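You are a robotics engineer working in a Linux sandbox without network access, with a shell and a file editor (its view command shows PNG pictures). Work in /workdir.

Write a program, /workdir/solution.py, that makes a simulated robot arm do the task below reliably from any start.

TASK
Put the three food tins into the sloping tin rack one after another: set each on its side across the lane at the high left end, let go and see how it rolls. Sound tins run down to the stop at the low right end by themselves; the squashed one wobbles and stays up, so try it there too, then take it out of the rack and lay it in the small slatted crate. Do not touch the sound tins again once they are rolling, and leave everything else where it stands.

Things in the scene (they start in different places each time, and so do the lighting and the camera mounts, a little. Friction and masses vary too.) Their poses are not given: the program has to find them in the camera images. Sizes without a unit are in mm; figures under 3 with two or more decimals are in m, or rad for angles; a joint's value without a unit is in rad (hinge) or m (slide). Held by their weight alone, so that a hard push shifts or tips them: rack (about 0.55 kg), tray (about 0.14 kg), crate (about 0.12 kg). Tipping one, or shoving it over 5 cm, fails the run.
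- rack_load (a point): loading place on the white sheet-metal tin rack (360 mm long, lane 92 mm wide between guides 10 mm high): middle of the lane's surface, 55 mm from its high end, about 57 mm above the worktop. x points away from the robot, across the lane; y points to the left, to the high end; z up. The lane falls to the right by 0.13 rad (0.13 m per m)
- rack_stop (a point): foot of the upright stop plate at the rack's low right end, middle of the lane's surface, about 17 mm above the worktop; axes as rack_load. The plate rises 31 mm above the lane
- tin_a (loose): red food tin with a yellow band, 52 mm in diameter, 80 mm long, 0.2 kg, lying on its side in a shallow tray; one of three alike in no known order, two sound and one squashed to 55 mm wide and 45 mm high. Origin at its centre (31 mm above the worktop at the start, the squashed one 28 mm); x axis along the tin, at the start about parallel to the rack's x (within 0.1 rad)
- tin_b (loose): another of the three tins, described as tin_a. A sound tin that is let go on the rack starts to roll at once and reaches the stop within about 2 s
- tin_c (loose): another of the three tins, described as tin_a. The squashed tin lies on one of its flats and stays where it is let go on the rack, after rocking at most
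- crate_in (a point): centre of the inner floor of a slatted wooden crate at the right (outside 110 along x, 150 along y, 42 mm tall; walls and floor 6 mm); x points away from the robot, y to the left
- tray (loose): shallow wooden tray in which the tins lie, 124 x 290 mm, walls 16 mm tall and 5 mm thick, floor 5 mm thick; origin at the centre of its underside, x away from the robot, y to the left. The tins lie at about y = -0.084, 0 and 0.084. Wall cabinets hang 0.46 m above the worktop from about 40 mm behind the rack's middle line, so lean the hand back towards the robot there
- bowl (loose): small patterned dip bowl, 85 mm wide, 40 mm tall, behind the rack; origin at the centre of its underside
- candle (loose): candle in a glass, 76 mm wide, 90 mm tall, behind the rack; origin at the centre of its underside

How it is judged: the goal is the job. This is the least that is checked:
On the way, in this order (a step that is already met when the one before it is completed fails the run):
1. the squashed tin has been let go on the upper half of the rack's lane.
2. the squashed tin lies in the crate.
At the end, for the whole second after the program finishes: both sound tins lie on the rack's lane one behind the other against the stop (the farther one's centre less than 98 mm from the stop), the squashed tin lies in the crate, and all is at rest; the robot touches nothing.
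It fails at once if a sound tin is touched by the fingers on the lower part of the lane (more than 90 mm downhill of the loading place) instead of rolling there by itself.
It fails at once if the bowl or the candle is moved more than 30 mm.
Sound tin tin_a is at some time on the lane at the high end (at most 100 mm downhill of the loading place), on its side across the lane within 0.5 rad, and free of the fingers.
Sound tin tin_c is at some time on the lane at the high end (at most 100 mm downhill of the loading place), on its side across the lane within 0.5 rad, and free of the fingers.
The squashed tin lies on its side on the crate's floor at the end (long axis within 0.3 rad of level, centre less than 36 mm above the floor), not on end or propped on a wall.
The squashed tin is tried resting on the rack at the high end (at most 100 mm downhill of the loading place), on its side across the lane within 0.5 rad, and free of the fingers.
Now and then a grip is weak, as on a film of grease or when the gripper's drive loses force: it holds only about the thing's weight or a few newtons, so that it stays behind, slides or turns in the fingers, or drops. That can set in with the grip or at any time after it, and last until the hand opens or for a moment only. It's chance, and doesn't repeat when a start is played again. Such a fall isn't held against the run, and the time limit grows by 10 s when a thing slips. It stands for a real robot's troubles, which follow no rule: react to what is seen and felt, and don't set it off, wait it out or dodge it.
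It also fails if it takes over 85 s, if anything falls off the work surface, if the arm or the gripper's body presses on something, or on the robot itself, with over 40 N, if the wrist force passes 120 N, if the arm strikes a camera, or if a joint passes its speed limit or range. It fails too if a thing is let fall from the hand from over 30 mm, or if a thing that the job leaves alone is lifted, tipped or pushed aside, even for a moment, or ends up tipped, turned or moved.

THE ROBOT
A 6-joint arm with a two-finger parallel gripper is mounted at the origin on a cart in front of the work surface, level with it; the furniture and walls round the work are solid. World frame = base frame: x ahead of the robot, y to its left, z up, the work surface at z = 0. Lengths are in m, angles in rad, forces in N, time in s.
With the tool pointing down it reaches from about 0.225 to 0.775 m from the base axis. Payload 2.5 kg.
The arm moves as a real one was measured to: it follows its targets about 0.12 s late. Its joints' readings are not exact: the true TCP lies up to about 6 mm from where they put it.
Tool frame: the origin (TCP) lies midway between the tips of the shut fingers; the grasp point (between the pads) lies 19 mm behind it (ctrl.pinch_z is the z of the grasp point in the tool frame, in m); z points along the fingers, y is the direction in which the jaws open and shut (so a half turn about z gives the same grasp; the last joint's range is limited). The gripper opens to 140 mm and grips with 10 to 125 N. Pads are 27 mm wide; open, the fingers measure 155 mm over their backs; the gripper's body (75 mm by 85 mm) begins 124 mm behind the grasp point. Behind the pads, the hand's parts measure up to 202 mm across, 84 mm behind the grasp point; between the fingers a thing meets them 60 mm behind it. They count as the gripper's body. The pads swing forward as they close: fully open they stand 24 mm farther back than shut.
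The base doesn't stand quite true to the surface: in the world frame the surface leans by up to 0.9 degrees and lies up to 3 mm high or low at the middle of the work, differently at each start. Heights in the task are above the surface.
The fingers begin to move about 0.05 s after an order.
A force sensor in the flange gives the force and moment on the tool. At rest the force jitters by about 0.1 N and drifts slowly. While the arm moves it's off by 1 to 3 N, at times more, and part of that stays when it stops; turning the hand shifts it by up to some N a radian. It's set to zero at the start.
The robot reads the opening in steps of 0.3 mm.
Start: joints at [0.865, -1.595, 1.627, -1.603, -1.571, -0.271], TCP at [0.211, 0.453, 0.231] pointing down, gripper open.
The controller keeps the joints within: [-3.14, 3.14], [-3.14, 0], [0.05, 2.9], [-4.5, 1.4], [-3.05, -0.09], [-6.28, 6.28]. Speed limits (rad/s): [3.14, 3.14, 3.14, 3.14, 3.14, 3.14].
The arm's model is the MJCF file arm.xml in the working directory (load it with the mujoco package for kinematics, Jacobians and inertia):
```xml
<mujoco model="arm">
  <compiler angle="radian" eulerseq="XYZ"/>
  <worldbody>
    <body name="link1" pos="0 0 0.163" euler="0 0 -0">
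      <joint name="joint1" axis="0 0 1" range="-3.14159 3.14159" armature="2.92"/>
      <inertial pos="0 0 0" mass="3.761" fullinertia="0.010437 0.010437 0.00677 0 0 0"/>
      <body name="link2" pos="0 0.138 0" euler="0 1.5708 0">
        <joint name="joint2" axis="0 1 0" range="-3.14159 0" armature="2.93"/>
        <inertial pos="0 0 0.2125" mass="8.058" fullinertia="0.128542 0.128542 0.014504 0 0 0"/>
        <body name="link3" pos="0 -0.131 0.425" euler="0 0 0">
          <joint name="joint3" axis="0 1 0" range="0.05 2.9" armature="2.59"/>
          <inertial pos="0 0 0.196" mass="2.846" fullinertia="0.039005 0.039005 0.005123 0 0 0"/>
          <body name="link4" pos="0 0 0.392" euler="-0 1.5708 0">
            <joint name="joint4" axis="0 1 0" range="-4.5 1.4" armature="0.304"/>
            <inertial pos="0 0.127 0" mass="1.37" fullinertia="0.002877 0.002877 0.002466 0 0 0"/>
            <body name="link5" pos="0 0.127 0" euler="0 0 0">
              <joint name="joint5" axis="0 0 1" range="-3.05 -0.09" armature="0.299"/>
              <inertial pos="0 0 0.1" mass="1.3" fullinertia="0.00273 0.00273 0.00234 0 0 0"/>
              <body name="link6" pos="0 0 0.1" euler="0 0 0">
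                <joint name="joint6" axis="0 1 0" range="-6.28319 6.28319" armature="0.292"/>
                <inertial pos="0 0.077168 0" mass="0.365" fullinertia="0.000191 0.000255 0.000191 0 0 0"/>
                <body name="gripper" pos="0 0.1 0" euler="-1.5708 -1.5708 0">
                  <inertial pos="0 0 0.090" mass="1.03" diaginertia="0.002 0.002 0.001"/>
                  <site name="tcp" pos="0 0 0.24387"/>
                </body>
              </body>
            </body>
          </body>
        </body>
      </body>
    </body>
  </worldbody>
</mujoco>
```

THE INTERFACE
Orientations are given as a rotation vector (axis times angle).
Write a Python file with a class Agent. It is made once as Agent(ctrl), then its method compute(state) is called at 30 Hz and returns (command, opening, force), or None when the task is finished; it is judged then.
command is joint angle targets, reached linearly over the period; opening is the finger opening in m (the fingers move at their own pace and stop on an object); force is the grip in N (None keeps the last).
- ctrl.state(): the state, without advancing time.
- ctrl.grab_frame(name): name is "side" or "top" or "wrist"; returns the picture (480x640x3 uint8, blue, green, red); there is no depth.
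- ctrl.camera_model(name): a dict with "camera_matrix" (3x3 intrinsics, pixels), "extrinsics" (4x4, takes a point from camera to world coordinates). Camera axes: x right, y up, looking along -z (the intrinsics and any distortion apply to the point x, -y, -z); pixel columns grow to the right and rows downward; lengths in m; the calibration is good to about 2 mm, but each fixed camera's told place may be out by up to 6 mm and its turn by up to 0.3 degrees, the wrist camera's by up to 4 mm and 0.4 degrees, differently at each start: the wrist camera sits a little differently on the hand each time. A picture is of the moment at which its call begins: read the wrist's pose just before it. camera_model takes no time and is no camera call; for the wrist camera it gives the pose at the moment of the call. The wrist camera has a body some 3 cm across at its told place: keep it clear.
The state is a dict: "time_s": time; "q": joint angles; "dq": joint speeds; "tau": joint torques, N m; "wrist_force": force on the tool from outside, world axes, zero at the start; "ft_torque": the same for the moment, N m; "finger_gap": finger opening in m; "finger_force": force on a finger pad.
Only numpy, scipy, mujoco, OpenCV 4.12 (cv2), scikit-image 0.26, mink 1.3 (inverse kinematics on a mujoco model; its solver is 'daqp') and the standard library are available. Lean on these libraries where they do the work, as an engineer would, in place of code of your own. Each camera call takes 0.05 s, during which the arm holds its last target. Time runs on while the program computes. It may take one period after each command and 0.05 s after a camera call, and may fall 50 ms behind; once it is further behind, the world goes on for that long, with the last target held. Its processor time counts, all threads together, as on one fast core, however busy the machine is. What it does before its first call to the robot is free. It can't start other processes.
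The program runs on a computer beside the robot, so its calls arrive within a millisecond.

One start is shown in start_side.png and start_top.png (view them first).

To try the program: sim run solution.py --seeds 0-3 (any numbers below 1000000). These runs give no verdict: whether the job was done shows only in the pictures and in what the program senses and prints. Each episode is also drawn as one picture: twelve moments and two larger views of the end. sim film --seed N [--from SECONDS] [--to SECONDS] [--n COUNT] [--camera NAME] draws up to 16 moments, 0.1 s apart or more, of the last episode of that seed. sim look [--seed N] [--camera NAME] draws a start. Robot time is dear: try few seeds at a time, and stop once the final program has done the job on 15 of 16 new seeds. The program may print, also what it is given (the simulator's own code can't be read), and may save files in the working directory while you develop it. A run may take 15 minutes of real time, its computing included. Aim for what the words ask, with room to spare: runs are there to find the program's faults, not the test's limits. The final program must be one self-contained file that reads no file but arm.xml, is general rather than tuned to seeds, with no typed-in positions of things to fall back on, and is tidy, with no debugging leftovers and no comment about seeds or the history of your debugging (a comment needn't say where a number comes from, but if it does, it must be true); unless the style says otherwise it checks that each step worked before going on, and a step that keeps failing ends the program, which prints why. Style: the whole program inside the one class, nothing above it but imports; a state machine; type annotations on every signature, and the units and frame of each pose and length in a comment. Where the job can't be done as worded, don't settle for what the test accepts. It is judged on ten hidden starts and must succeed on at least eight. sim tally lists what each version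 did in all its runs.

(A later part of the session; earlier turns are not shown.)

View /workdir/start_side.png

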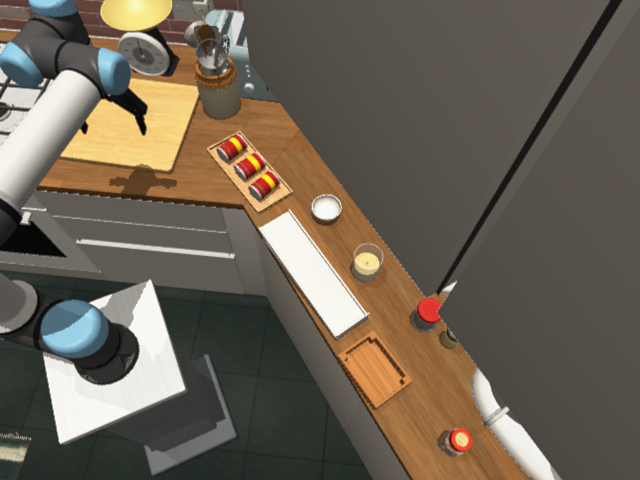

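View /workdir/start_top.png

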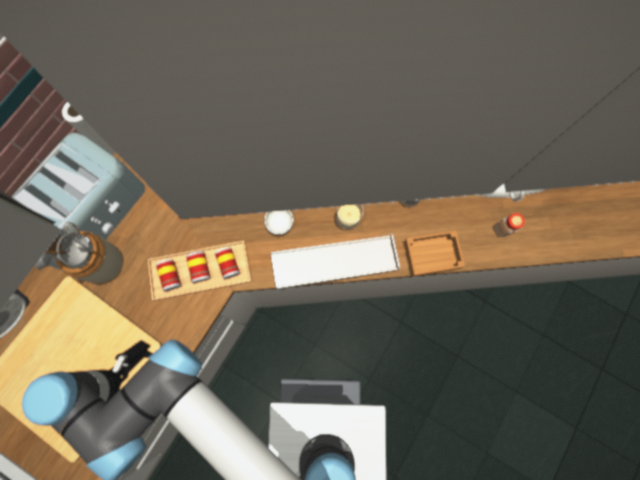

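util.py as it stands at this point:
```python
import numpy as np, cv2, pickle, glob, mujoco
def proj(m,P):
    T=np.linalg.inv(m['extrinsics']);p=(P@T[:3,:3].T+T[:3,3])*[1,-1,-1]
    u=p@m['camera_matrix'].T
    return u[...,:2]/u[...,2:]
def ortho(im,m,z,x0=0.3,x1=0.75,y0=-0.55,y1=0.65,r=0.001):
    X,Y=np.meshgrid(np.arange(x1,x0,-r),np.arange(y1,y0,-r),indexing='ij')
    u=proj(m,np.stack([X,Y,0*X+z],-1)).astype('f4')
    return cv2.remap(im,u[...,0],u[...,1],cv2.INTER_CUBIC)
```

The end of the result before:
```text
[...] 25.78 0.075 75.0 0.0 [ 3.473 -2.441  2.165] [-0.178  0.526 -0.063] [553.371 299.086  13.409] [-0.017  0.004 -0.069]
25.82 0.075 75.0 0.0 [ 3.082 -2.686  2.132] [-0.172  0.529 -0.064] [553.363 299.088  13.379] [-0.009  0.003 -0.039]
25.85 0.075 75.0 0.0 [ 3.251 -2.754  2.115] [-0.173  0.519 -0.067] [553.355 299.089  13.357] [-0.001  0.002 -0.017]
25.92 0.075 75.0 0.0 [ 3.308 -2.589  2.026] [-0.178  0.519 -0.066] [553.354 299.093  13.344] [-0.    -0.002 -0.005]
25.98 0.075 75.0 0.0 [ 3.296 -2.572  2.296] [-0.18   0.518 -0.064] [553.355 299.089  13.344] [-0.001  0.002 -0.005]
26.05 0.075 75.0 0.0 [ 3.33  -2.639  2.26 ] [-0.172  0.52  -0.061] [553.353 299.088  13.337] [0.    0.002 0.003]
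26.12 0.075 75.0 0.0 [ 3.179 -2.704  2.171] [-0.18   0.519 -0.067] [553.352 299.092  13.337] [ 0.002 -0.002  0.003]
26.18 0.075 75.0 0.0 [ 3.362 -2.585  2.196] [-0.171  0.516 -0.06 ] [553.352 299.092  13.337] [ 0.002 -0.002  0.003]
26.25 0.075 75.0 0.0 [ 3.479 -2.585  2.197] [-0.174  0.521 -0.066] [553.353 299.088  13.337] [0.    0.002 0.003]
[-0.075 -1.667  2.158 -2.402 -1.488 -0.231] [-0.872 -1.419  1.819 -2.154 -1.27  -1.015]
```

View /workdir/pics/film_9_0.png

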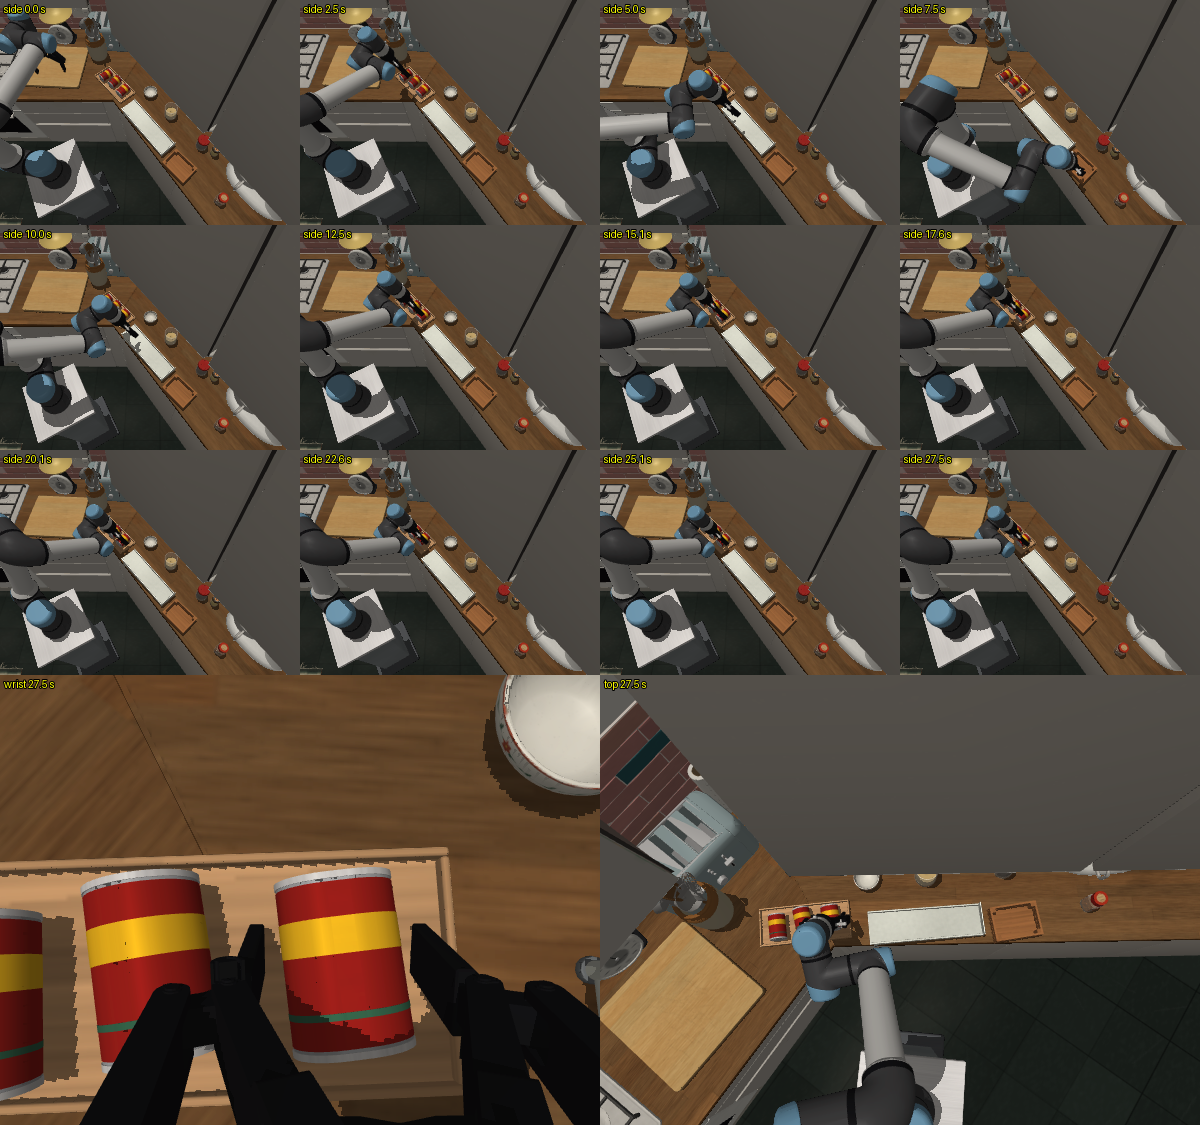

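```bash
cd /workdir; cat > t1.py <<'E'
from util import *
fs=sorted(glob.glob('data/p_*'))
rows=[]
for f in fs:
    d=pickle.load(open(f,'rb'))
    o=ortho(*d['top'],0.04,0.42,0.72,-0.45,0.55,0.0016)
    b,g,r=cv2.split(o.astype('f4')+4)
    red=np.clip((1-g/r)*400,0,255); 
    rb=np.clip((r-b-50)*3,0,255)
    rows.append(np.hstack([o,cv2.merge([red]*3),cv2.merge([rb]*3)]).astype('u1'))
cv2.imwrite('m.png',np.vstack(rows))
fr,log=pickle.load(open('data/w0.pkl','rb'))
rows=[]
for i in (2,3,10):
    o=fr[i]['wrist'][0]
    b,g,r=cv2.split(o.astype('f4')+4)
    red=np.clip((1-g/r)*300,0,255); 
    rb=np.clip((r-b-30)*3,0,255)
    rows.append(np.hstack([o,cv2.merge([red]*3),cv2.merge([rb]*3)]).astype('u1'))
cv2.imwrite('m2.png',np.vstack(rows))
o=fr[3]['wrist'][0];print(o[400,100],o[450,260],o[290,270],o[450,420],o[360,400],o[350,330],o[250,400])
E
python t1.py
```

View /workdir/m.png

View /workdir/m2.png

```text
[87 90 92] [21 19 20] [20 19 19] [40 45 40] [189 197 195] [122 128 127] [210 218 215]
```

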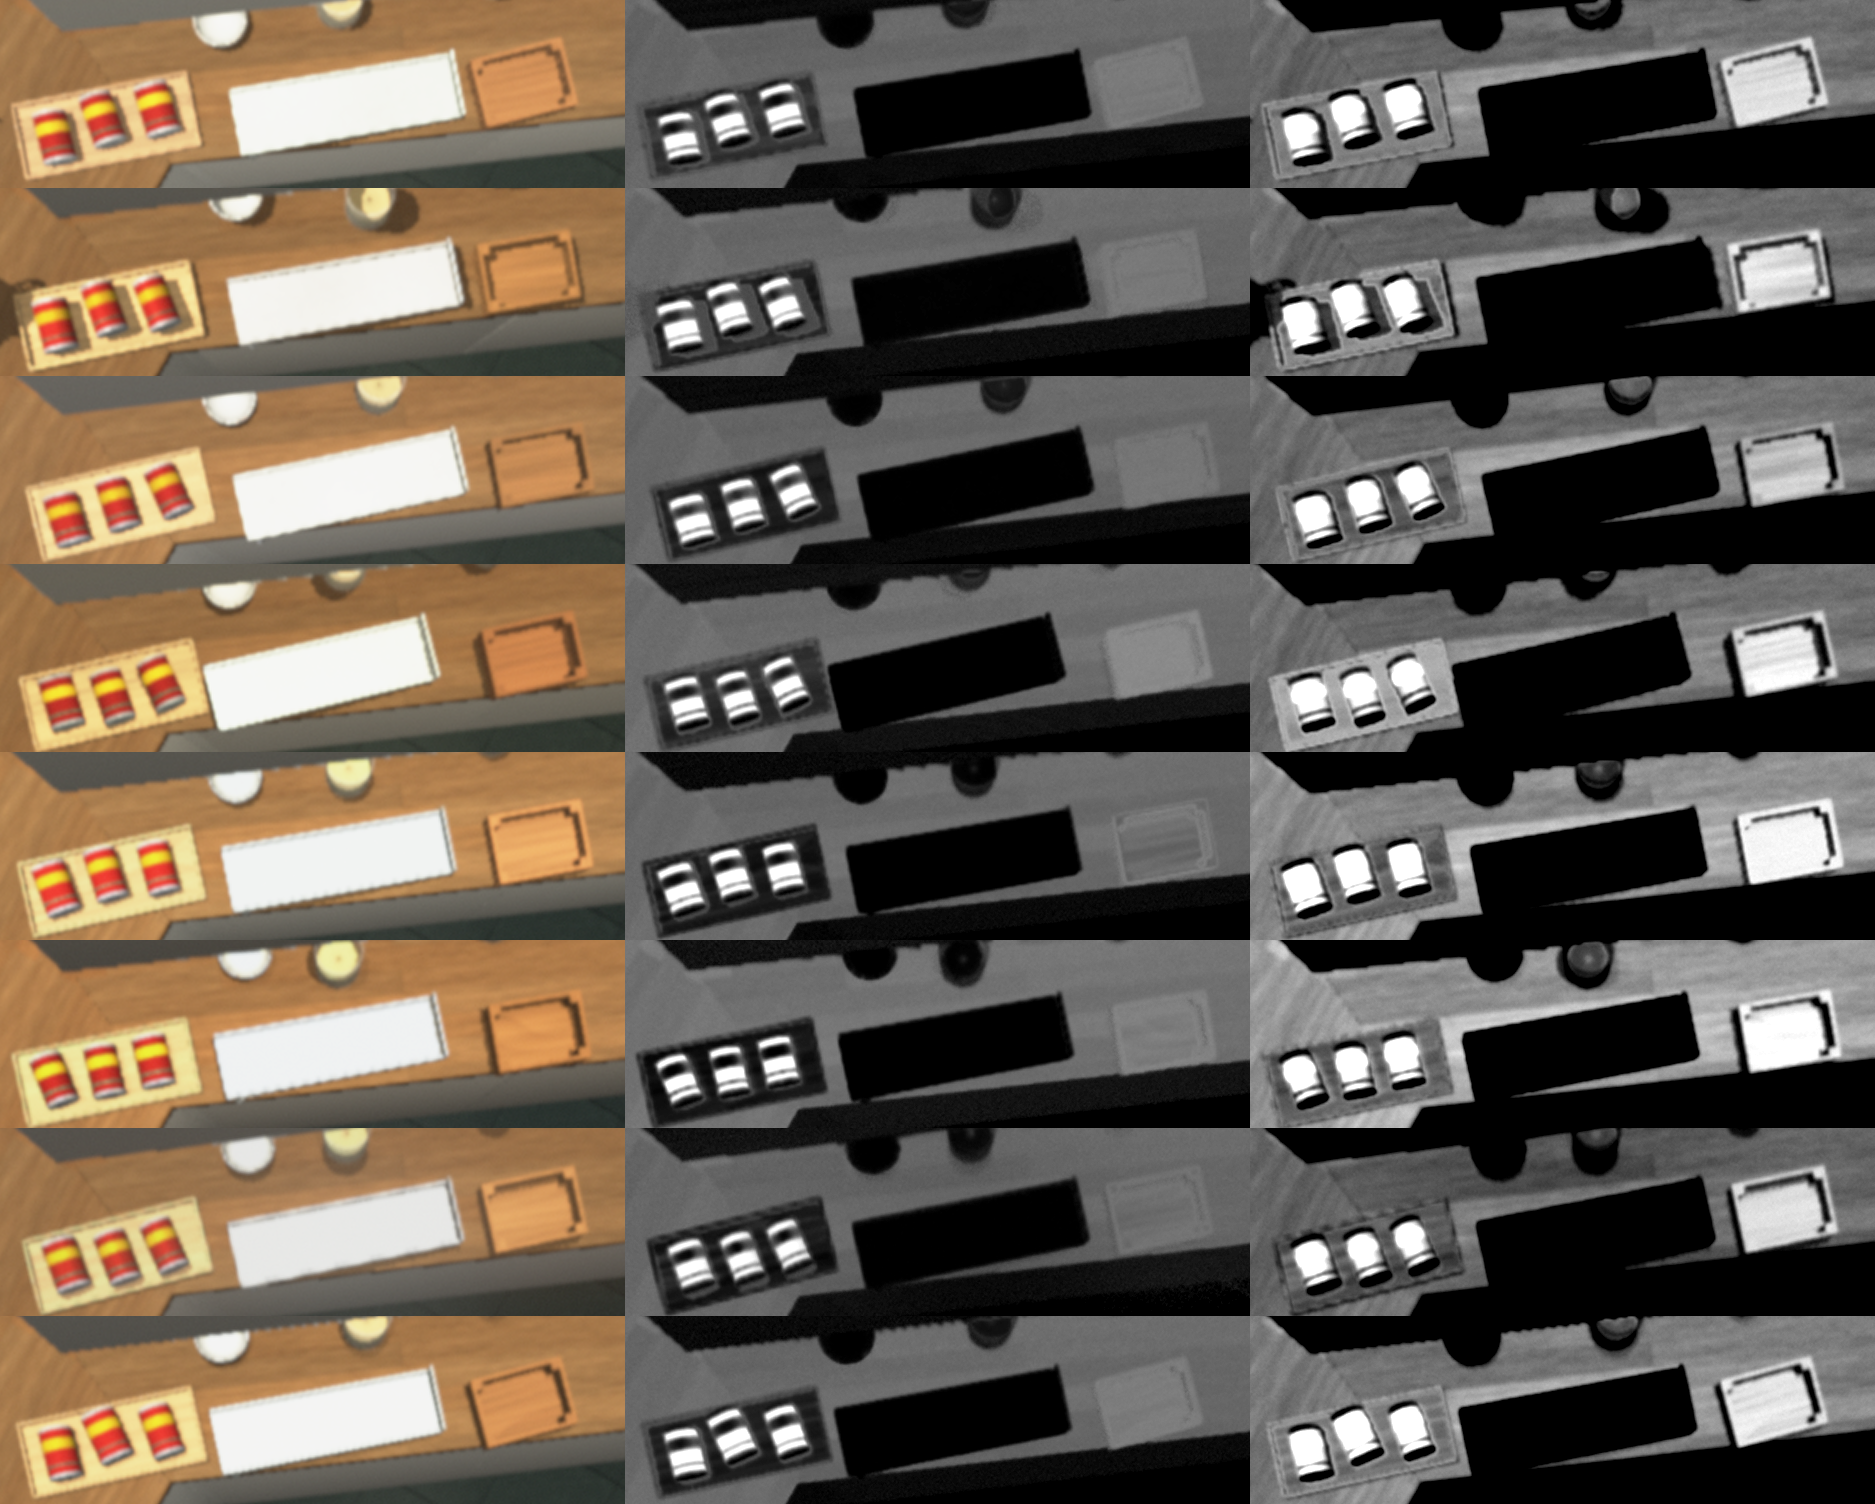

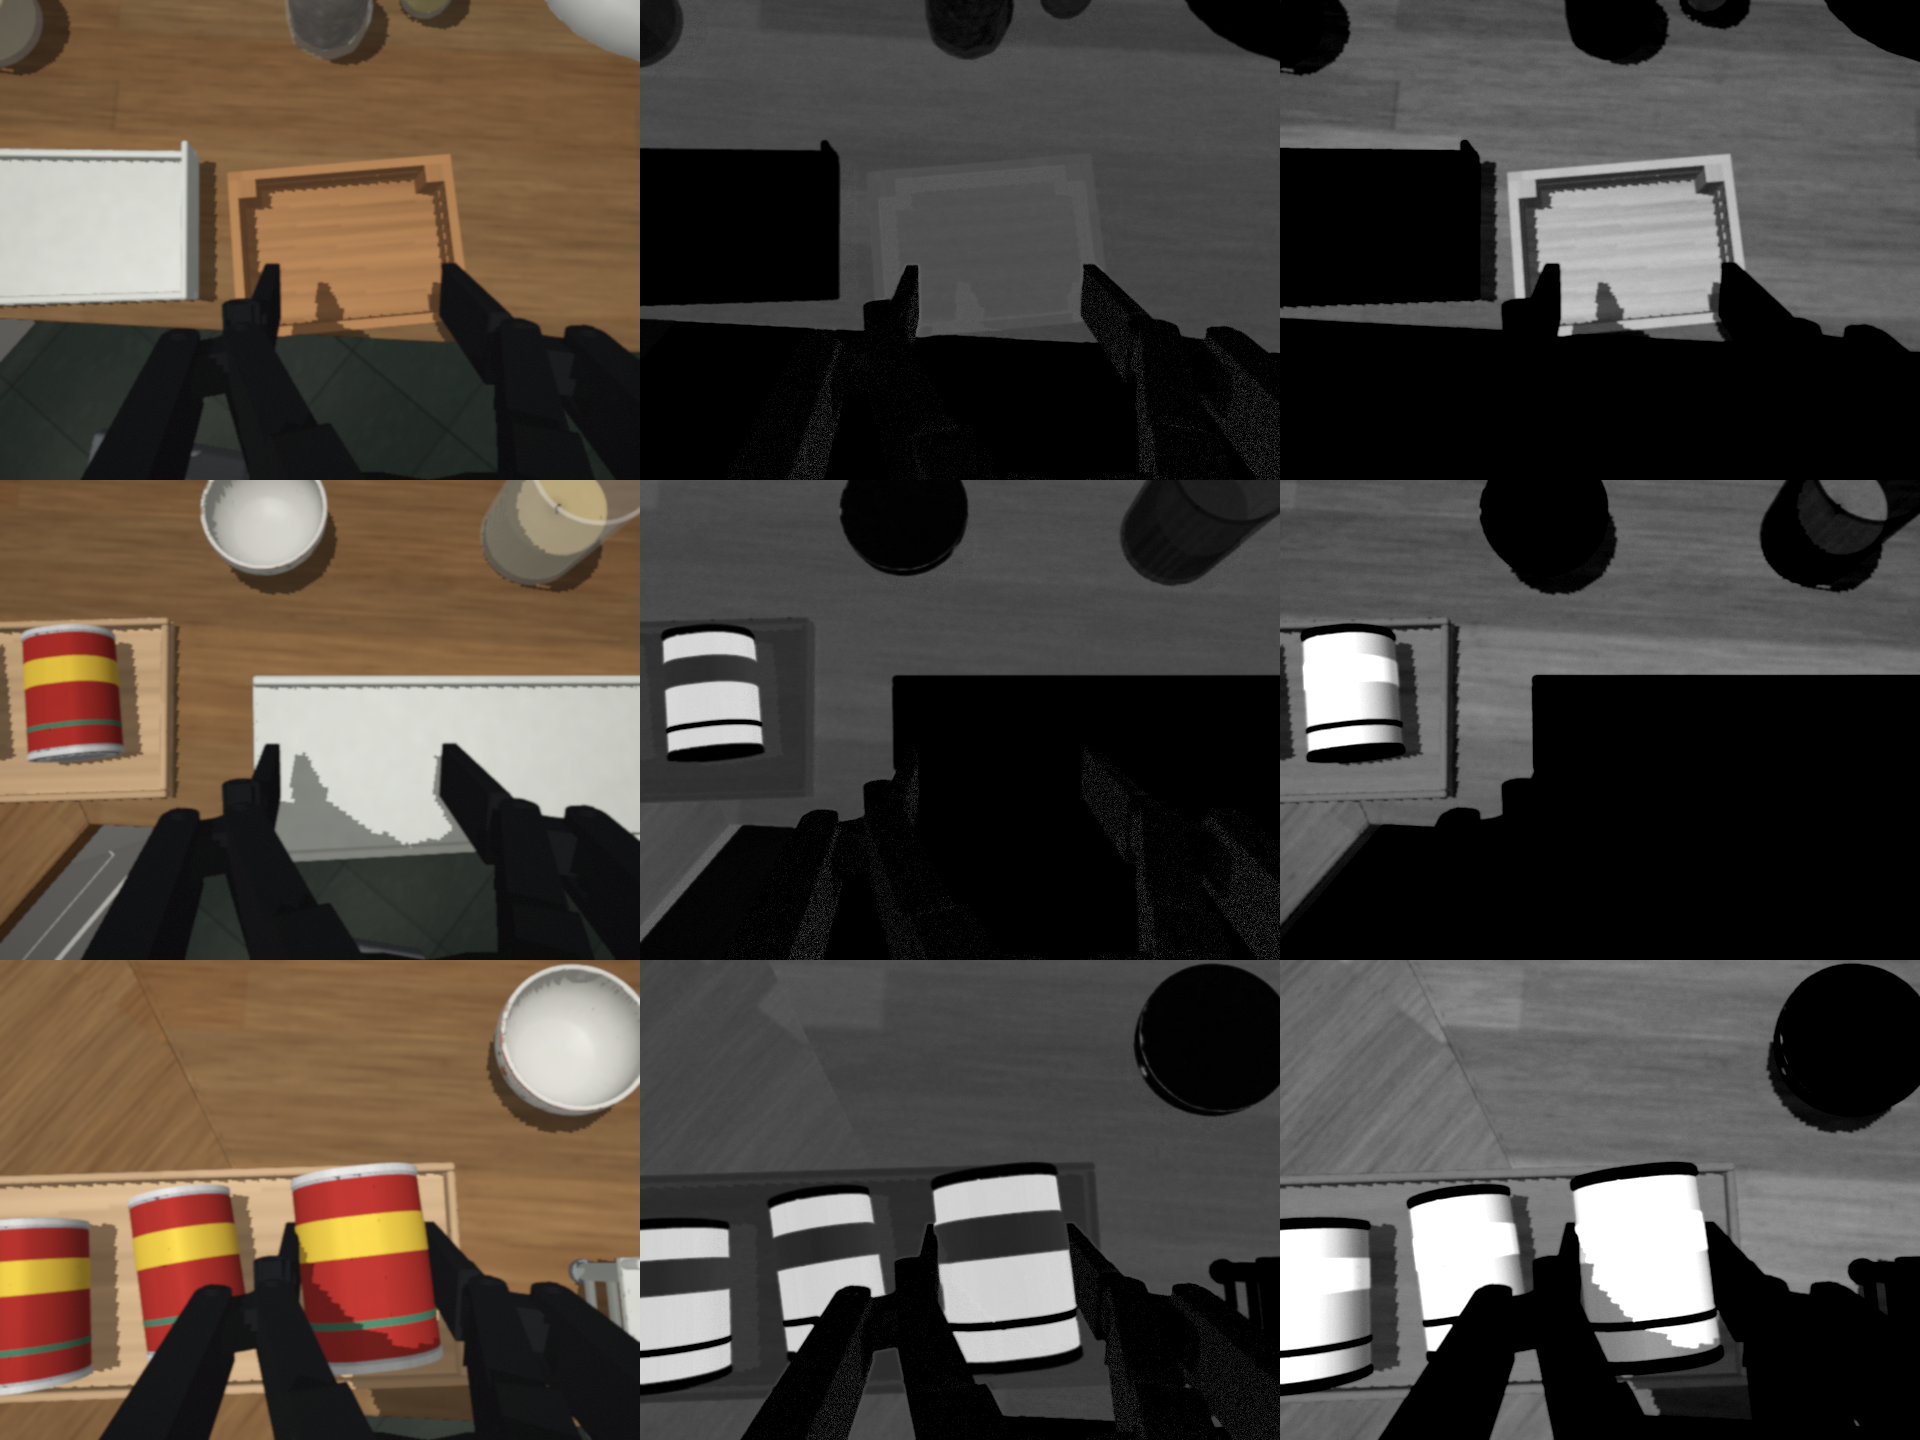

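```bash
cd /workdir; cat > t2.py <<'E'
from util import *
from scipy.optimize import least_squares
from scipy.spatial.transform import Rotation as R
from scipy.ndimage import map_coordinates as mc
np.set_printoptions(precision=4,suppress=True,linewidth=200)
fr,log=pickle.load(open('data/w0.pkl','rb'))
def edges(sh,eye):
    w,h=sh[:2]; st=sh[2:]
    a=np.linspace(-1.6,1.6,33); P=[];N=[]
    for k,x in enumerate(st):
        p=np.c_[0*a+x,w*np.sin(a),h*np.cos(a)]; P.append(p); N.append(np.tile([1. if k%2 else -1.,0,0],(len(a),1)))
    c=np.arctan2(eye[1]/w,eye[2]/h); d=np.arccos(1/np.hypot(eye[1]/w,eye[2]/h))
    xs=np.concatenate([np.linspace(st[i]+.002,st[i+1]-.002,6) for i in (0,2,4)])
    for s in (-1,1):
        b=c+s*d; P.append(np.c_[xs,0*xs+w*np.sin(b),0*xs+h*np.cos(b)]); N.append(np.tile([0,np.sin(b),np.cos(b)],(18,1)))
    vis=np.r_[np.tile(abs(a-c)<d-.35,6),np.ones(36,bool)]
    return np.vstack(P),np.vstack(N),vis
def fit(view,p0,sh):
    im,m=view; b,g,r=cv2.split(im.astype('f4')+4); F=1-g/r; dark=cv2.dilate((im.max(2)<35).astype('u1'),np.ones((7,7)))
    x=np.r_[p0,0,0.2,sh]
    def model(x):
        Rm=R.from_euler('ZY',[x[4],x[3]]).as_matrix(); P,N,v=edges(x[5:],Rm.T@(m['extrinsics'][:3,3]-x[:3]))
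        return proj(m,P@Rm.T+x[:3]),proj(m,(P+N*1e-4)@Rm.T+x[:3]),v
    for it,rg in enumerate((18,12,6,3,3,3)):
        u,u2,v=model(x); n=u2-u; n/=np.linalg.norm(n,axis=1)[:,None]
        s=np.arange(-rg,rg+.01,.25); L=u[:,None]+s[:,None]*n[:,None]
        f=lambda o:mc(F,(L+o*n[:,None])[...,::-1].transpose(2,0,1),order=1)
        G=f(-1)-f(1); k=(G*(1-.3*abs(s)/rg)).argmax(1); e=L[np.arange(len(u)),k]
        ok=v&(G.max(1)>.15)&(mc(dark,e.T[::-1],order=0)==0)
        sg=np.r_[1,1,1,1,1,1e-5,(1e-5 if it<3 else 1),np.full(6,1e-5 if it<3 else 1)]; x0=x.copy()
        res=lambda x:np.r_[((model(x)[0]-e)*n).sum(1)[ok],(x-x0)/sg]
        o=least_squares(res,x,loss='soft_l1',x_scale=0.01); x=o.x
    print(x*1e3,ok.sum(),np.sqrt(np.mean(o.fun**2)))
    for p in model(x)[0][ok]: cv2.circle(im,tuple(p.round().astype(int)),1,(255,0,0),-1)
sh=[.026,.026,-.036,-.027,-.024,.005,.022,.036]
for i in (0,4,5,7):
    for p in ((.502,.465,.031),(.532,.385,.031),(.547,.298,.031)): fit(fr[i]['wrist'],p,sh)
    print()
fit(fr[8]['wrist'],(.547,.298,.031),sh);fit(fr[10]['wrist'],(.547,.298,.078),sh)
cv2.imwrite('m.png',np.vstack([np.hstack([fr[i]['wrist'][0] for i in j]) for j in ((0,4),(8,10))]))
E
python t2.py
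```

View /workdir/m.png

```text
[496.3611 461.0656  36.2921  -4.11   246.9987  26.0057  24.2317 -36.6095 -24.3837 -22.1381   2.7367  20.3082  35.0486] 136 0.13388573358427736
[525.8883 383.4501  35.3468   4.3262 344.391   26.0064  23.0751 -36.6338 -24.3857 -22.0467   2.805   20.6054  35.3238] 174 0.14080081546922965
[538.9336 302.5682  55.7335  -9.5395 302.1467  26.0112  20.1357 -34.3502 -22.894  -20.7712   2.3914  18.8365  32.5144] 171 0.14813881689360475

[495.2141 460.931   38.6355  -3.4848 248.4874  26.0098  25.9263 -36.1953 -24.0346 -21.7162   3.0334  20.1796  35.0004] 174 0.13087908951322458
[525.3636 384.477   36.5766 -10.8854 340.7626  26.009   25.4048 -36.8242 -24.5913 -22.2637   2.6021  19.8335  34.7289] 159 0.1442917590246388
[541.1251 297.7265  51.7964  -3.4862 298.6519  26.0153  17.6129 -34.9462 -23.3165 -21.1089   2.4465  18.8381  32.9724] 180 0.16729817873343653

[495.2191 469.7454  19.863  -15.8483 244.4138  26.0051  27.7957 -33.925  -26.4271 -23.8935   2.5351  20.7744  36.664 ] 136 0.1667332732799295
[525.0496 383.7864  38.1754  -8.0405 342.0111  26.006   25.4012 -36.3983 -24.2372 -21.8588   2.9021  20.0359  34.8679] 131 0.13331943576982028
[ 514.8917  329.0621  268.5792 -103.6131  303.441    26.0169    0.       -6.572    -4.3884   -3.9792    0.3632    3.3338    5.8352] 48 0.3640806976574765

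[494.3099 469.4875  19.8476  -9.354  246.7691  26.0036  27.7868 -38.6569 -25.6337 -23.0989   3.3268  21.5766  37.5017] 174 0.198744900984018
[525.4376 384.1997  37.3498 -11.0105 341.3875  26.0087  25.3649 -36.6508 -24.6126 -22.2277   2.5946  19.7434  34.6422] 136 0.13295649402690504
[541.5799 297.6824  51.2278  -0.9981 297.3243  26.0165  17.2143 -35.0794 -23.4539 -21.2055   2.4031  18.7669  32.9684] 180 0.18158774568887523

[543.0478 276.2242 -44.6327  55.0003 290.5697  26.0164   4.573  -50.1589 -32.1716 -28.2255   8.7897  34.3676  57.4027] 72 0.6089917842829934
[534.1463 332.0263 262.1688 -94.5591 299.4545  26.0048   0.      -8.5448  -4.1057  -3.6289   0.8785   3.8416   6.4911] 38 0.8390948396164183
```

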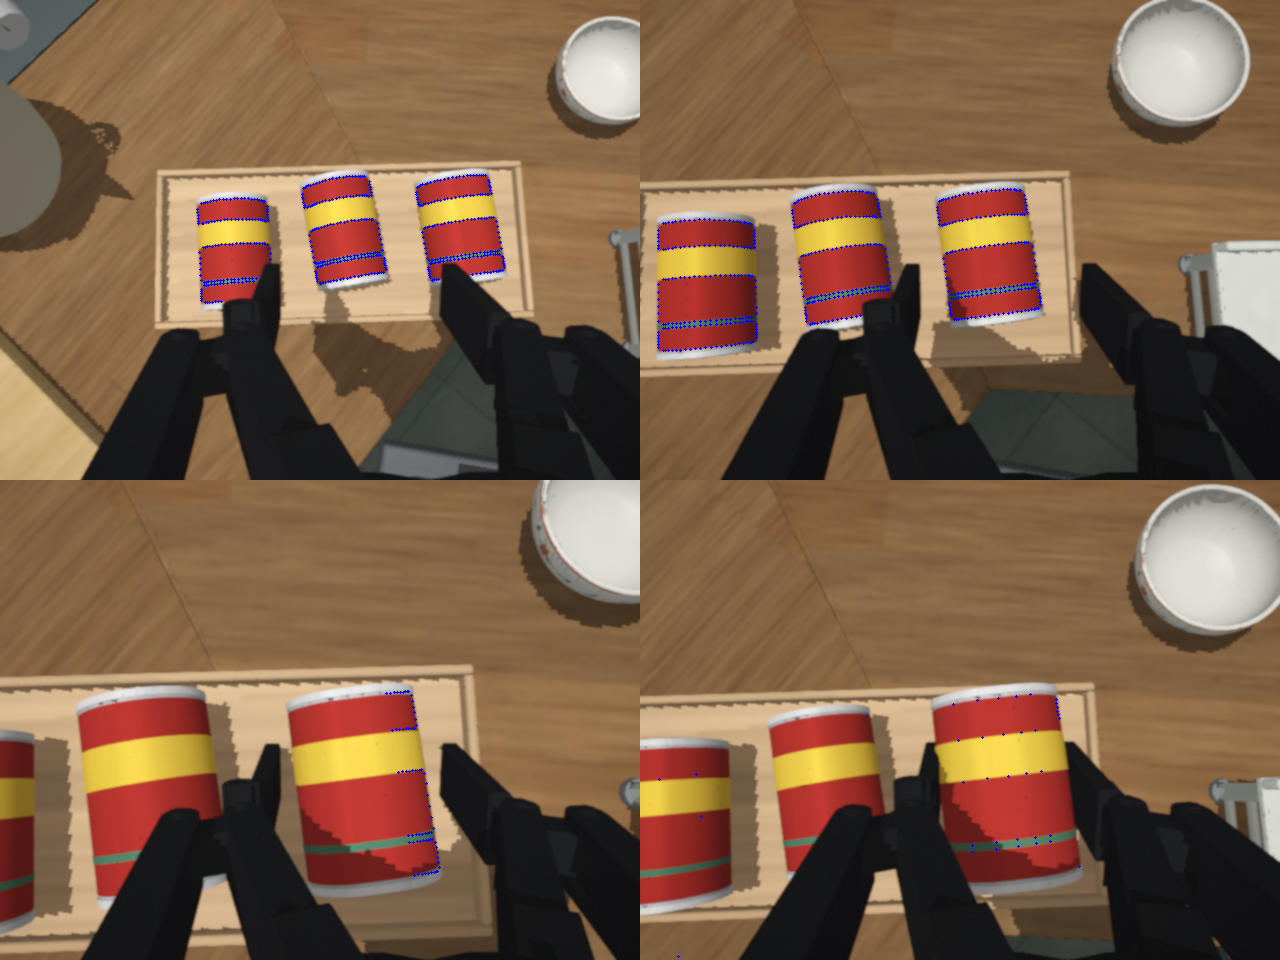

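```bash
cd /workdir; python -c "
from util import *
fr,log=pickle.load(open('data/w0.pkl','rb'))
d=pickle.load(open(sorted(glob.glob('data/p_*'))[0],'rb'))
a=(0.045,0.42,0.62,0.1,0.56,0.0005)
cv2.imwrite('m.png',np.vstack([np.hstack([ortho(*v,*a) for v in r]) for r in ((d['top'],fr[2]['top']),(fr[0]['wrist'],fr[2]['side']),(fr[3]['wrist'],fr[4]['wrist']))]))
"
```

View /workdir/m.png

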